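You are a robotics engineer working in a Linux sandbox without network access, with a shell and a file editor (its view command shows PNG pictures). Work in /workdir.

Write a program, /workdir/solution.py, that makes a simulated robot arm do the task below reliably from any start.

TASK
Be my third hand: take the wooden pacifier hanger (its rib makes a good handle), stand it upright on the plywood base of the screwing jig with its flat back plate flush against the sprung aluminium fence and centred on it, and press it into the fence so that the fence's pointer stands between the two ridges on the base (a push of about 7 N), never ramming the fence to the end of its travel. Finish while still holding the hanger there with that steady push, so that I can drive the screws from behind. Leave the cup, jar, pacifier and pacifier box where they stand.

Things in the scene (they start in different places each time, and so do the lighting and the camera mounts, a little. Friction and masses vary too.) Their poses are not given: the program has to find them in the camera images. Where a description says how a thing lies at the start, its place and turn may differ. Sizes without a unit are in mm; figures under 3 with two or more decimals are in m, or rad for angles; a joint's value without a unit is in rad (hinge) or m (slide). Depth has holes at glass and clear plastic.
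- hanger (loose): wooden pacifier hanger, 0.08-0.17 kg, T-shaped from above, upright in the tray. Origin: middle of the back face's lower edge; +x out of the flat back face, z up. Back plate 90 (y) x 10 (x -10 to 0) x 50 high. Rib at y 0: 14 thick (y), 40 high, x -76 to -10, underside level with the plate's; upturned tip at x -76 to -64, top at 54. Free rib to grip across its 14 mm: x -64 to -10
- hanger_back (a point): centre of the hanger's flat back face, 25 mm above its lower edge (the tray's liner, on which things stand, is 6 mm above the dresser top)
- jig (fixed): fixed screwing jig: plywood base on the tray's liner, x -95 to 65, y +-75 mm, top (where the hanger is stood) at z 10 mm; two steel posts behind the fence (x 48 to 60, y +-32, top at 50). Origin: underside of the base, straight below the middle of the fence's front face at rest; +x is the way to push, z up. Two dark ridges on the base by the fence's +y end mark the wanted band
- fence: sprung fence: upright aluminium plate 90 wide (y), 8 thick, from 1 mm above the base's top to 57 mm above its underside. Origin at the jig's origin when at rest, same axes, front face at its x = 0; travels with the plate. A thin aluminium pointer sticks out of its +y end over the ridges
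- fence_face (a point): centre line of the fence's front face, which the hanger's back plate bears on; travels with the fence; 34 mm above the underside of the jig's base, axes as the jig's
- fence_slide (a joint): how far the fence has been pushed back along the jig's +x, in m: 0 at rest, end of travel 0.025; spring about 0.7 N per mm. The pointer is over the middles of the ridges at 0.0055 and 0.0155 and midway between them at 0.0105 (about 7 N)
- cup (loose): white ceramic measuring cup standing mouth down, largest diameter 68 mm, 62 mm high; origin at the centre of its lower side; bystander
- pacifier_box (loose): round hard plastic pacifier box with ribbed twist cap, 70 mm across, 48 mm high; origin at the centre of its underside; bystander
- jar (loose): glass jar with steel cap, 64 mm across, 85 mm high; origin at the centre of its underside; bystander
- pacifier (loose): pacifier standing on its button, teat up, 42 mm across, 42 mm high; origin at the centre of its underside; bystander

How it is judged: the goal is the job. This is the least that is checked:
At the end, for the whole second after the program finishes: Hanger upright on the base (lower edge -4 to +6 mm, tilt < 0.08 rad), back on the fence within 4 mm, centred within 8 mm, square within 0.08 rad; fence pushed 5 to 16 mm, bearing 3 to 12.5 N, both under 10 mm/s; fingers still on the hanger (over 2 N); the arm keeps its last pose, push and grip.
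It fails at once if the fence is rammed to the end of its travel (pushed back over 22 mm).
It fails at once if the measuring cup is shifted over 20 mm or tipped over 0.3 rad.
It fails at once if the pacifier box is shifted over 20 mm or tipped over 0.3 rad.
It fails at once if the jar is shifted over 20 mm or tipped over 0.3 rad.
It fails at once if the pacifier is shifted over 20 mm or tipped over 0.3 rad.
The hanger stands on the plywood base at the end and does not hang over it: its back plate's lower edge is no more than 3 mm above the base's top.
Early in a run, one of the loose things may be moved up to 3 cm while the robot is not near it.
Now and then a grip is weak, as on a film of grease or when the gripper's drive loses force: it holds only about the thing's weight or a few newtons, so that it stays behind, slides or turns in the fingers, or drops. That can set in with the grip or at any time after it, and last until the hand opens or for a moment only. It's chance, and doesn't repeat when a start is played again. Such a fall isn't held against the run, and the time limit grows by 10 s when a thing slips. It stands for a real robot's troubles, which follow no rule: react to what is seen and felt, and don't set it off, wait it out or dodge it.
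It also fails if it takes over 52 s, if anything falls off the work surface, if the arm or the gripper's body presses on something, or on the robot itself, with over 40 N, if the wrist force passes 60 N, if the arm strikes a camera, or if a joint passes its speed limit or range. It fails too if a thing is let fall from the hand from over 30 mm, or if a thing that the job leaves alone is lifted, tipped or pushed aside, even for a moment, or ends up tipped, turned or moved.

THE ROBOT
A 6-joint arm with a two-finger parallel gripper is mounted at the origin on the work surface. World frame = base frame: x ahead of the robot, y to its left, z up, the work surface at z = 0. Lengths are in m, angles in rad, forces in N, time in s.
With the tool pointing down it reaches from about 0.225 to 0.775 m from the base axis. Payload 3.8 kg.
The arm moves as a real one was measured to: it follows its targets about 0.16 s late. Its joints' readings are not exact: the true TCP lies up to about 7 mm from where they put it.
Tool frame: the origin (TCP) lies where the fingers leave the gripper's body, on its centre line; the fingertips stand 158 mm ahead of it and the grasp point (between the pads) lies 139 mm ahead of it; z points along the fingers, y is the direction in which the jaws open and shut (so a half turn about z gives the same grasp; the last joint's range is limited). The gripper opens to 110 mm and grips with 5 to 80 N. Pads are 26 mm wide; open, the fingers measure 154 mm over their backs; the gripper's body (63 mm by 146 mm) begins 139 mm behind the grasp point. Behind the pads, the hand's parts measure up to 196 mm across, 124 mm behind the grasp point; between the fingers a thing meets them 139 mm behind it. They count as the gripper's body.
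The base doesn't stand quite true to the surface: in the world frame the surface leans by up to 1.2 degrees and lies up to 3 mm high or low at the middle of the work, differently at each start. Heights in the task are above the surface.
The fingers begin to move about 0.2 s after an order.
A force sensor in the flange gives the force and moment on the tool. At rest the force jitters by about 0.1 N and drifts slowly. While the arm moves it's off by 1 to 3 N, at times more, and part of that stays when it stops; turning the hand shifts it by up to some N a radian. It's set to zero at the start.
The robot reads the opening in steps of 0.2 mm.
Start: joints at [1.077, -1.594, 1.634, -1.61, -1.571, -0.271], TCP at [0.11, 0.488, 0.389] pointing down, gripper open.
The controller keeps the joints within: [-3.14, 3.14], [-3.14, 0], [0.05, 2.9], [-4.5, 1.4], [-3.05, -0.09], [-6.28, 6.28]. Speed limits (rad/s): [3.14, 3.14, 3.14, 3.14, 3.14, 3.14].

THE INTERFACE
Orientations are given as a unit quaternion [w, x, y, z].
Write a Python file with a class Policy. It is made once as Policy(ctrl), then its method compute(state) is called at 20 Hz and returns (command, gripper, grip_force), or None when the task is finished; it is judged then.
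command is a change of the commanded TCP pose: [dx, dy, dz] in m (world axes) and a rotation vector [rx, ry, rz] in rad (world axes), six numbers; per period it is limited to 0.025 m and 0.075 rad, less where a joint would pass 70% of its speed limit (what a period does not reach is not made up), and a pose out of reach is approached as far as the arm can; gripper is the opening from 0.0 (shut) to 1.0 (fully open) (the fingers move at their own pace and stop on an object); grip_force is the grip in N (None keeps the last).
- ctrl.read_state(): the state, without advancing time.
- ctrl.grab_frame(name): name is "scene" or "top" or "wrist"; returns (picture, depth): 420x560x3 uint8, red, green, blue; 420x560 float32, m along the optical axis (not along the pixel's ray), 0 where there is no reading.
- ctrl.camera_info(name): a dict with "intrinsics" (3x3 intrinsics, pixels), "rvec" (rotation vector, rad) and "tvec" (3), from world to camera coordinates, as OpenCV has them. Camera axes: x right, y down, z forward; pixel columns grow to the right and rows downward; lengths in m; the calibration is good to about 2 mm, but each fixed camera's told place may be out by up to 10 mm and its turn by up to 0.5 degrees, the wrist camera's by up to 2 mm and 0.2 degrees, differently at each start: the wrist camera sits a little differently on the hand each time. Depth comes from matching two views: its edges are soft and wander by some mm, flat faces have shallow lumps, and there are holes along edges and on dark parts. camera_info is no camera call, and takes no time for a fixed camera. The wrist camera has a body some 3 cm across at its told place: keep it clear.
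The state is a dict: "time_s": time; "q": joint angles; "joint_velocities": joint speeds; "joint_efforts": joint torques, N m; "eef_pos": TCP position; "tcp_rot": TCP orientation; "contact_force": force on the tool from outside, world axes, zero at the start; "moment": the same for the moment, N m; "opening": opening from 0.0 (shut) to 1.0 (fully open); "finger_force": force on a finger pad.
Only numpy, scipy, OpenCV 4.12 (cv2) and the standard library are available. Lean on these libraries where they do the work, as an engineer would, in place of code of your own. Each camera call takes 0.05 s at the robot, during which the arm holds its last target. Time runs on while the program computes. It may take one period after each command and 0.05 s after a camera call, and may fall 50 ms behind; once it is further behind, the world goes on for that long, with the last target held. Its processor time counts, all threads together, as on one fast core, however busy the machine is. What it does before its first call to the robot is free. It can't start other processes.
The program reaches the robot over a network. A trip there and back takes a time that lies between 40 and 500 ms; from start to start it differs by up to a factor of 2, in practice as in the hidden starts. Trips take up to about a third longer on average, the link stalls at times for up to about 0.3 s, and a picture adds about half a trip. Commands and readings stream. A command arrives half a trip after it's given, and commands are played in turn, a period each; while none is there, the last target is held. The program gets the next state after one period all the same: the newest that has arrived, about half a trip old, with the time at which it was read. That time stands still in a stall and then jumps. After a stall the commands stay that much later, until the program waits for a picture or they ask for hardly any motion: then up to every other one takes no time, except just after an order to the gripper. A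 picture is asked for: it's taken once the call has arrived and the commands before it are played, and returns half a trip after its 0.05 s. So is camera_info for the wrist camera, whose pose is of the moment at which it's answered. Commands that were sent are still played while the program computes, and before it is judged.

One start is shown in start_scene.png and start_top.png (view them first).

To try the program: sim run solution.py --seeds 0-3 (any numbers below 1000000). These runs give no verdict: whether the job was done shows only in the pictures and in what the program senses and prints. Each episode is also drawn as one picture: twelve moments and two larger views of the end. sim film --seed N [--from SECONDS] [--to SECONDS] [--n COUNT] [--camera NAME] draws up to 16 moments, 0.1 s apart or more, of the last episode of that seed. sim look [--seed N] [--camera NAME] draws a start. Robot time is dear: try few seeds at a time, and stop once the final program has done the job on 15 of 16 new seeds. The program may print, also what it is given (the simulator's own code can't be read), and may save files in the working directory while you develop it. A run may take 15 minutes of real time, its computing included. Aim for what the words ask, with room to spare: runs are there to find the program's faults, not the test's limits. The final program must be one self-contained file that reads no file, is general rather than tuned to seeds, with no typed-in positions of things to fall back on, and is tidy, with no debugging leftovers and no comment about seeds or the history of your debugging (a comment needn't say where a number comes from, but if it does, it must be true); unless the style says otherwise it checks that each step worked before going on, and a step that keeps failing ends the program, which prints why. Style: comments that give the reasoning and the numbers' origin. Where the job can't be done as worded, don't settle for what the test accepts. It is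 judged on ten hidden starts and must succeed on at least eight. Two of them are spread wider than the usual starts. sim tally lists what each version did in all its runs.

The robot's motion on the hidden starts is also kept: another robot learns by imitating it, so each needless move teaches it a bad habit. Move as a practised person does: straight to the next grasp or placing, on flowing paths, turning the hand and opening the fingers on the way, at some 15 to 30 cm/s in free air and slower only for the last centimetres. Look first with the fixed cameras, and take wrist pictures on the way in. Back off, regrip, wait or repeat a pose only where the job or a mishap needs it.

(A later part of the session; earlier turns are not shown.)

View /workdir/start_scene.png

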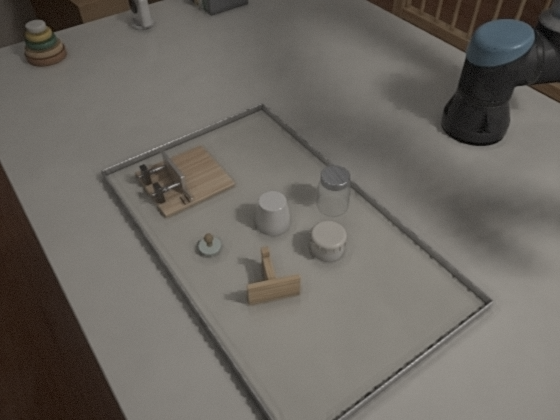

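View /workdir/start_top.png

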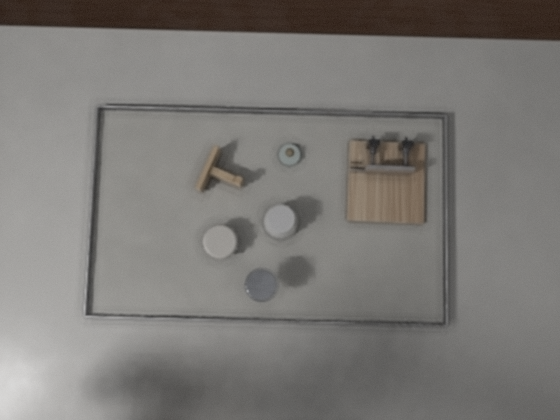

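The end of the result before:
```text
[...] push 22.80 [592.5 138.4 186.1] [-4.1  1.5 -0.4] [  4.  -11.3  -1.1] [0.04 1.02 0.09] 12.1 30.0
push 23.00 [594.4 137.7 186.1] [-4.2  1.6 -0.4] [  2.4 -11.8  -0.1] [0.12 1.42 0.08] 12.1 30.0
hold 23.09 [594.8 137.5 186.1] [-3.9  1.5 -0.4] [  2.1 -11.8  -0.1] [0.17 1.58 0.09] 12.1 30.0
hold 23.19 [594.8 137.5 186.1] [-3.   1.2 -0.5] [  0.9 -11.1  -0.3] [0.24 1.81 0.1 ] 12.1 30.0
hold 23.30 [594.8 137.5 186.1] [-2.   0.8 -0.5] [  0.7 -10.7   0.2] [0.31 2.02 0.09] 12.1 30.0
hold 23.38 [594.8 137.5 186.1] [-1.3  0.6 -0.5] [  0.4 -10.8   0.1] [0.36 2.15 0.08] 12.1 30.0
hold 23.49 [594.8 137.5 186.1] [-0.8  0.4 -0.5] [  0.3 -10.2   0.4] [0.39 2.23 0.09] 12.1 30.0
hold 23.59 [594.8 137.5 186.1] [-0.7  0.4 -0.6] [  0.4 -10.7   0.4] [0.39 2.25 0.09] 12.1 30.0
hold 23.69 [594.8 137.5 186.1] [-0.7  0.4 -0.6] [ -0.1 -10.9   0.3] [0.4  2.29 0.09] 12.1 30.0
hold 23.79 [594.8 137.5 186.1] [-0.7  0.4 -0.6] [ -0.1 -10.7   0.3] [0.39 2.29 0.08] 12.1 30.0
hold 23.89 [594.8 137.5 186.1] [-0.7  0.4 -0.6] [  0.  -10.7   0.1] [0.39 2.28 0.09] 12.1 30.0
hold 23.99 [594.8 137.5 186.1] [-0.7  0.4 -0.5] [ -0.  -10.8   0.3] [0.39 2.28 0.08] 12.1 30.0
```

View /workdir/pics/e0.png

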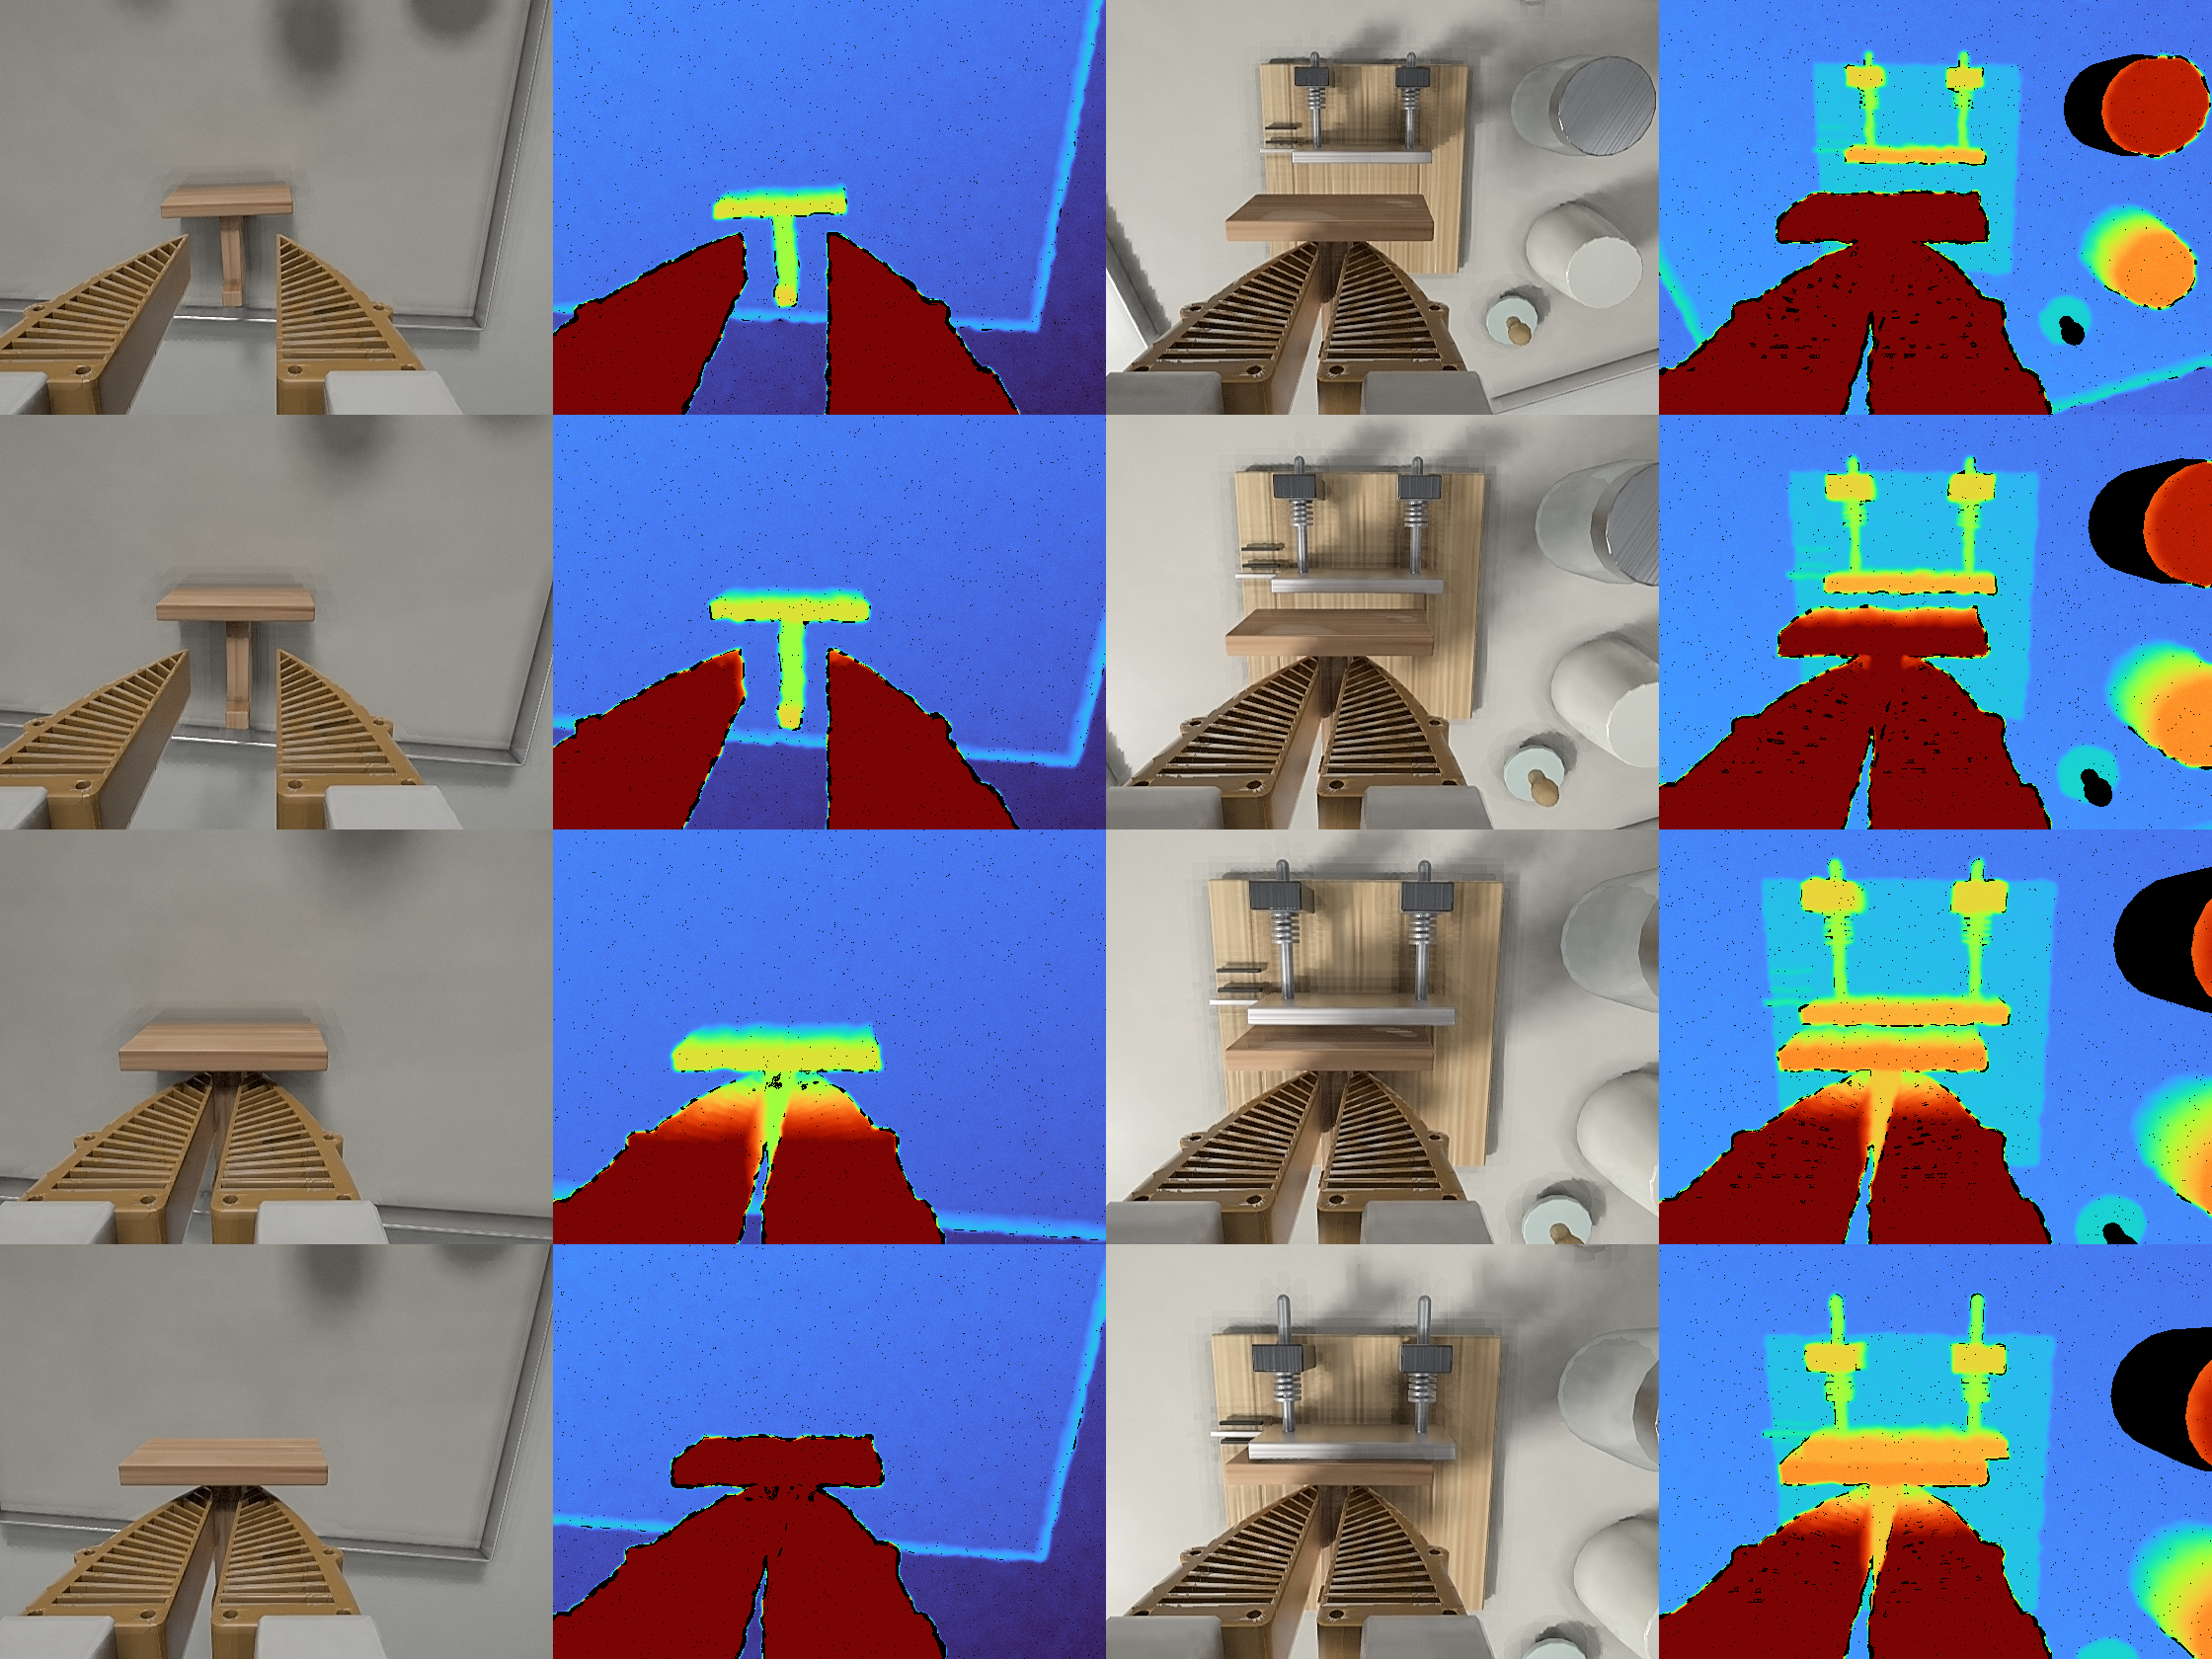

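```bash
cd /workdir; cat > dev/v4.py <<'E'
import pickle,sys,cv2,numpy as np
sys.path.insert(0,'dev');from explore import *
np.set_printoptions(precision=4,suppress=True,linewidth=200)
def ransac(P,tol=.0012):
    rng=np.random.default_rng(0);A=np.c_[P[:,:2],np.ones(len(P))]
    C=np.linalg.solve(A[(i:=np.array([rng.choice(len(P),3,replace=False) for _ in range(150)]))]+1e-9*np.eye(3),P[i,2][...,None])[...,0]
    c=C[(abs(A@C.T-P[:,2:])<tol).sum(0).argmax()]
    for _ in range(3):
        m=abs(P[:,2]-A@c)<tol*1.5;c=np.linalg.lstsq(A[m],P[m,2],rcond=None)[0]
    return c,m.mean(),(P[:,2]-A@c)[m].std()
out=[]
for k,f in enumerate(['data/e_127.pkl','data/e_-193.pkl']):
    d=pickle.load(open(f,'rb'));t=[]
    for n in ['h1','h2','h4','h5','j1','j2','j4','j5']:
        fr,i,st=d['pics'][n];W=cloud(fr,i);ok=(fr[1]>0)&(W[...,2]<.03)
        g=d['T'][:2] if n[0]=='h' else d['J'][:2]
        w=warm(fr[0])
        c,fr_,sd_=ransac(W[ok&(w<.08)][::23]);s=f'{n} {c[:2]} z={c@[*g,1]*1e3:.2f} {fr_:.2f} {sd_*1e3:.2f}'
        if n[0]=='j':
            c,fr_,sd_=ransac(W[ok&(w>.12)][::11]);s+=f' base {c[:2]} z={c@[*g,1]*1e3:.2f} {fr_:.2f} {sd_*1e3:.2f}'
        print(s,st['eef_pos'],Rot.from_quat(st['tcp_rot'],scalar_first=True).apply([0,0,1]))
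    out.append(np.vstack([cv2.resize(d['pics'][n][0][0][30:270,80:420,::-1],None,fx=3,fy=3,interpolation=cv2.INTER_CUBIC) for n in('j1','j5')]))
    # finger geometry in the tool frame
    fr,i,st=d['pics']['h1'];W=cloud(fr,i);Q=Rot.from_quat(st['tcp_rot'],scalar_first=True).inv().apply(W[fr[1]>0]-st['eef_pos'])
    for z in np.arange(.09,.165,.01):
        m=(abs(Q[:,2]-z)<.002)&(abs(Q[:,1])>.02)&(abs(Q[:,1])<.05);print('  finger z',round(z,3),np.percentile(Q[m,0],[10,30,50,98]) if m.any() else None)
cv2.imwrite('pics/a.png',np.hstack(out))
E
python3 dev/v4.py
```

View /workdir/pics/a.png

```text
h1 [-0.0116  0.0162] z=5.22 0.76 0.73 [ 0.5762 -0.2515  0.279 ] [-0.  0. -1.]
h2 [-0.0114  0.0165] z=5.12 0.84 0.69 [ 0.5677 -0.2704  0.2323] [ 0.  0. -1.]
h4 [-0.0116  0.0164] z=5.23 0.95 0.66 [ 0.5676 -0.2704  0.1703] [-0. -0. -1.]
h5 [-0.0115  0.0166] z=5.37 0.75 0.74 [ 0.5676 -0.2704  0.2821] [-0.0003  0.0002 -1.    ]
j1 [-0.0113  0.0145] z=8.54 0.84 0.72 base [-0.0114  0.0148] z=18.43 0.89 0.75 [0.575  0.1446 0.2821] [-0.0005 -0.     -1.    ]
j2 [-0.0111  0.0144] z=8.39 0.92 0.69 base [-0.0114  0.016 ] z=18.37 0.90 0.71 [0.575  0.1446 0.2271] [-0.0005 -0.     -1.    ]
j4 [-0.0113  0.0145] z=8.55 0.90 0.66 base [-0.0109  0.0152] z=18.48 0.91 0.69 [0.575  0.1446 0.186 ] [-0.0002  0.0001 -1.    ]
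j5 [-0.0107  0.0145] z=8.82 0.92 0.67 base [-0.0108  0.0155] z=18.75 0.90 0.69 [0.5942 0.1379 0.1856] [-0.0028  0.0007 -1.    ]
  finger z 0.09 [-0.0108 -0.0104 -0.0101  0.012 ]
  finger z 0.1 [-0.0111 -0.0106 -0.0102  0.0119]
  finger z 0.11 [-0.0109 -0.0103 -0.0098  0.0144]
  finger z 0.12 [-0.0107 -0.0102 -0.0095  0.0102]
  finger z 0.13 [-0.0107 -0.0101 -0.0094  0.0117]
  finger z 0.14 [-0.0107 -0.01   -0.0091  0.013 ]
  finger z 0.15 [-0.01   -0.0096 -0.0078  0.0177]
  finger z 0.16 [-0.0076 -0.0071 -0.0057  0.0261]
h1 [-0.0273  0.0007] z=1.72 0.84 0.73 [0.6062 0.1584 0.279 ] [-0. -0. -1.]
h2 [-0.027   0.0012] z=1.97 0.88 0.69 [0.632  0.1322 0.2312] [-0. -0. -1.]
h4 [-0.0274  0.0014] z=2.21 0.94 0.65 [0.632  0.1322 0.1692] [ 0.0001 -0.     -1.    ]
h5 [-0.0275  0.0014] z=2.09 0.79 0.73 [0.632  0.1322 0.281 ] [-0.0003 -0.     -1.    ]
j1 [-0.0267  0.0064] z=4.11 0.55 0.74 base [-0.0282  0.0076] z=14.05 0.88 0.74 [ 0.4925 -0.2082  0.281 ] [-0.0003  0.0002 -1.    ]
j2 [-0.0266  0.0062] z=4.09 0.65 0.70 base [-0.0266  0.0063] z=13.98 0.90 0.71 [ 0.4925 -0.2082  0.2261] [-0.0003  0.0002 -1.    ]
j4 [-0.0265  0.0065] z=4.31 0.74 0.67 base [-0.0274  0.0068] z=14.27 0.91 0.67 [ 0.4925 -0.2082  0.1826] [-0.0002  0.0002 -1.    ]
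j5 [-0.0266  0.0061] z=4.52 0.79 0.68 base [-0.028   0.0071] z=14.47 0.88 0.66 [ 0.5178 -0.2002  0.1825] [-0.002  -0.0002 -1.    ]
  finger z 0.09 [-0.0113 -0.0107 -0.0103  0.0104]
  finger z 0.1 [-0.0114 -0.0107 -0.0102  0.0148]
  finger z 0.11 [-0.0109 -0.0102 -0.0096  0.0139]
  finger z 0.12 [-0.0108 -0.0101 -0.0095  0.0131]
  finger z 0.13 [-0.0106 -0.0099 -0.0092  0.0186]
  finger z 0.14 [-0.0105 -0.0098 -0.0088  0.0155]
  finger z 0.15 [-0.0104 -0.0098 -0.0066  0.0196]
  finger z 0.16 [-0.0086 -0.0067 -0.0016  0.0214]
```

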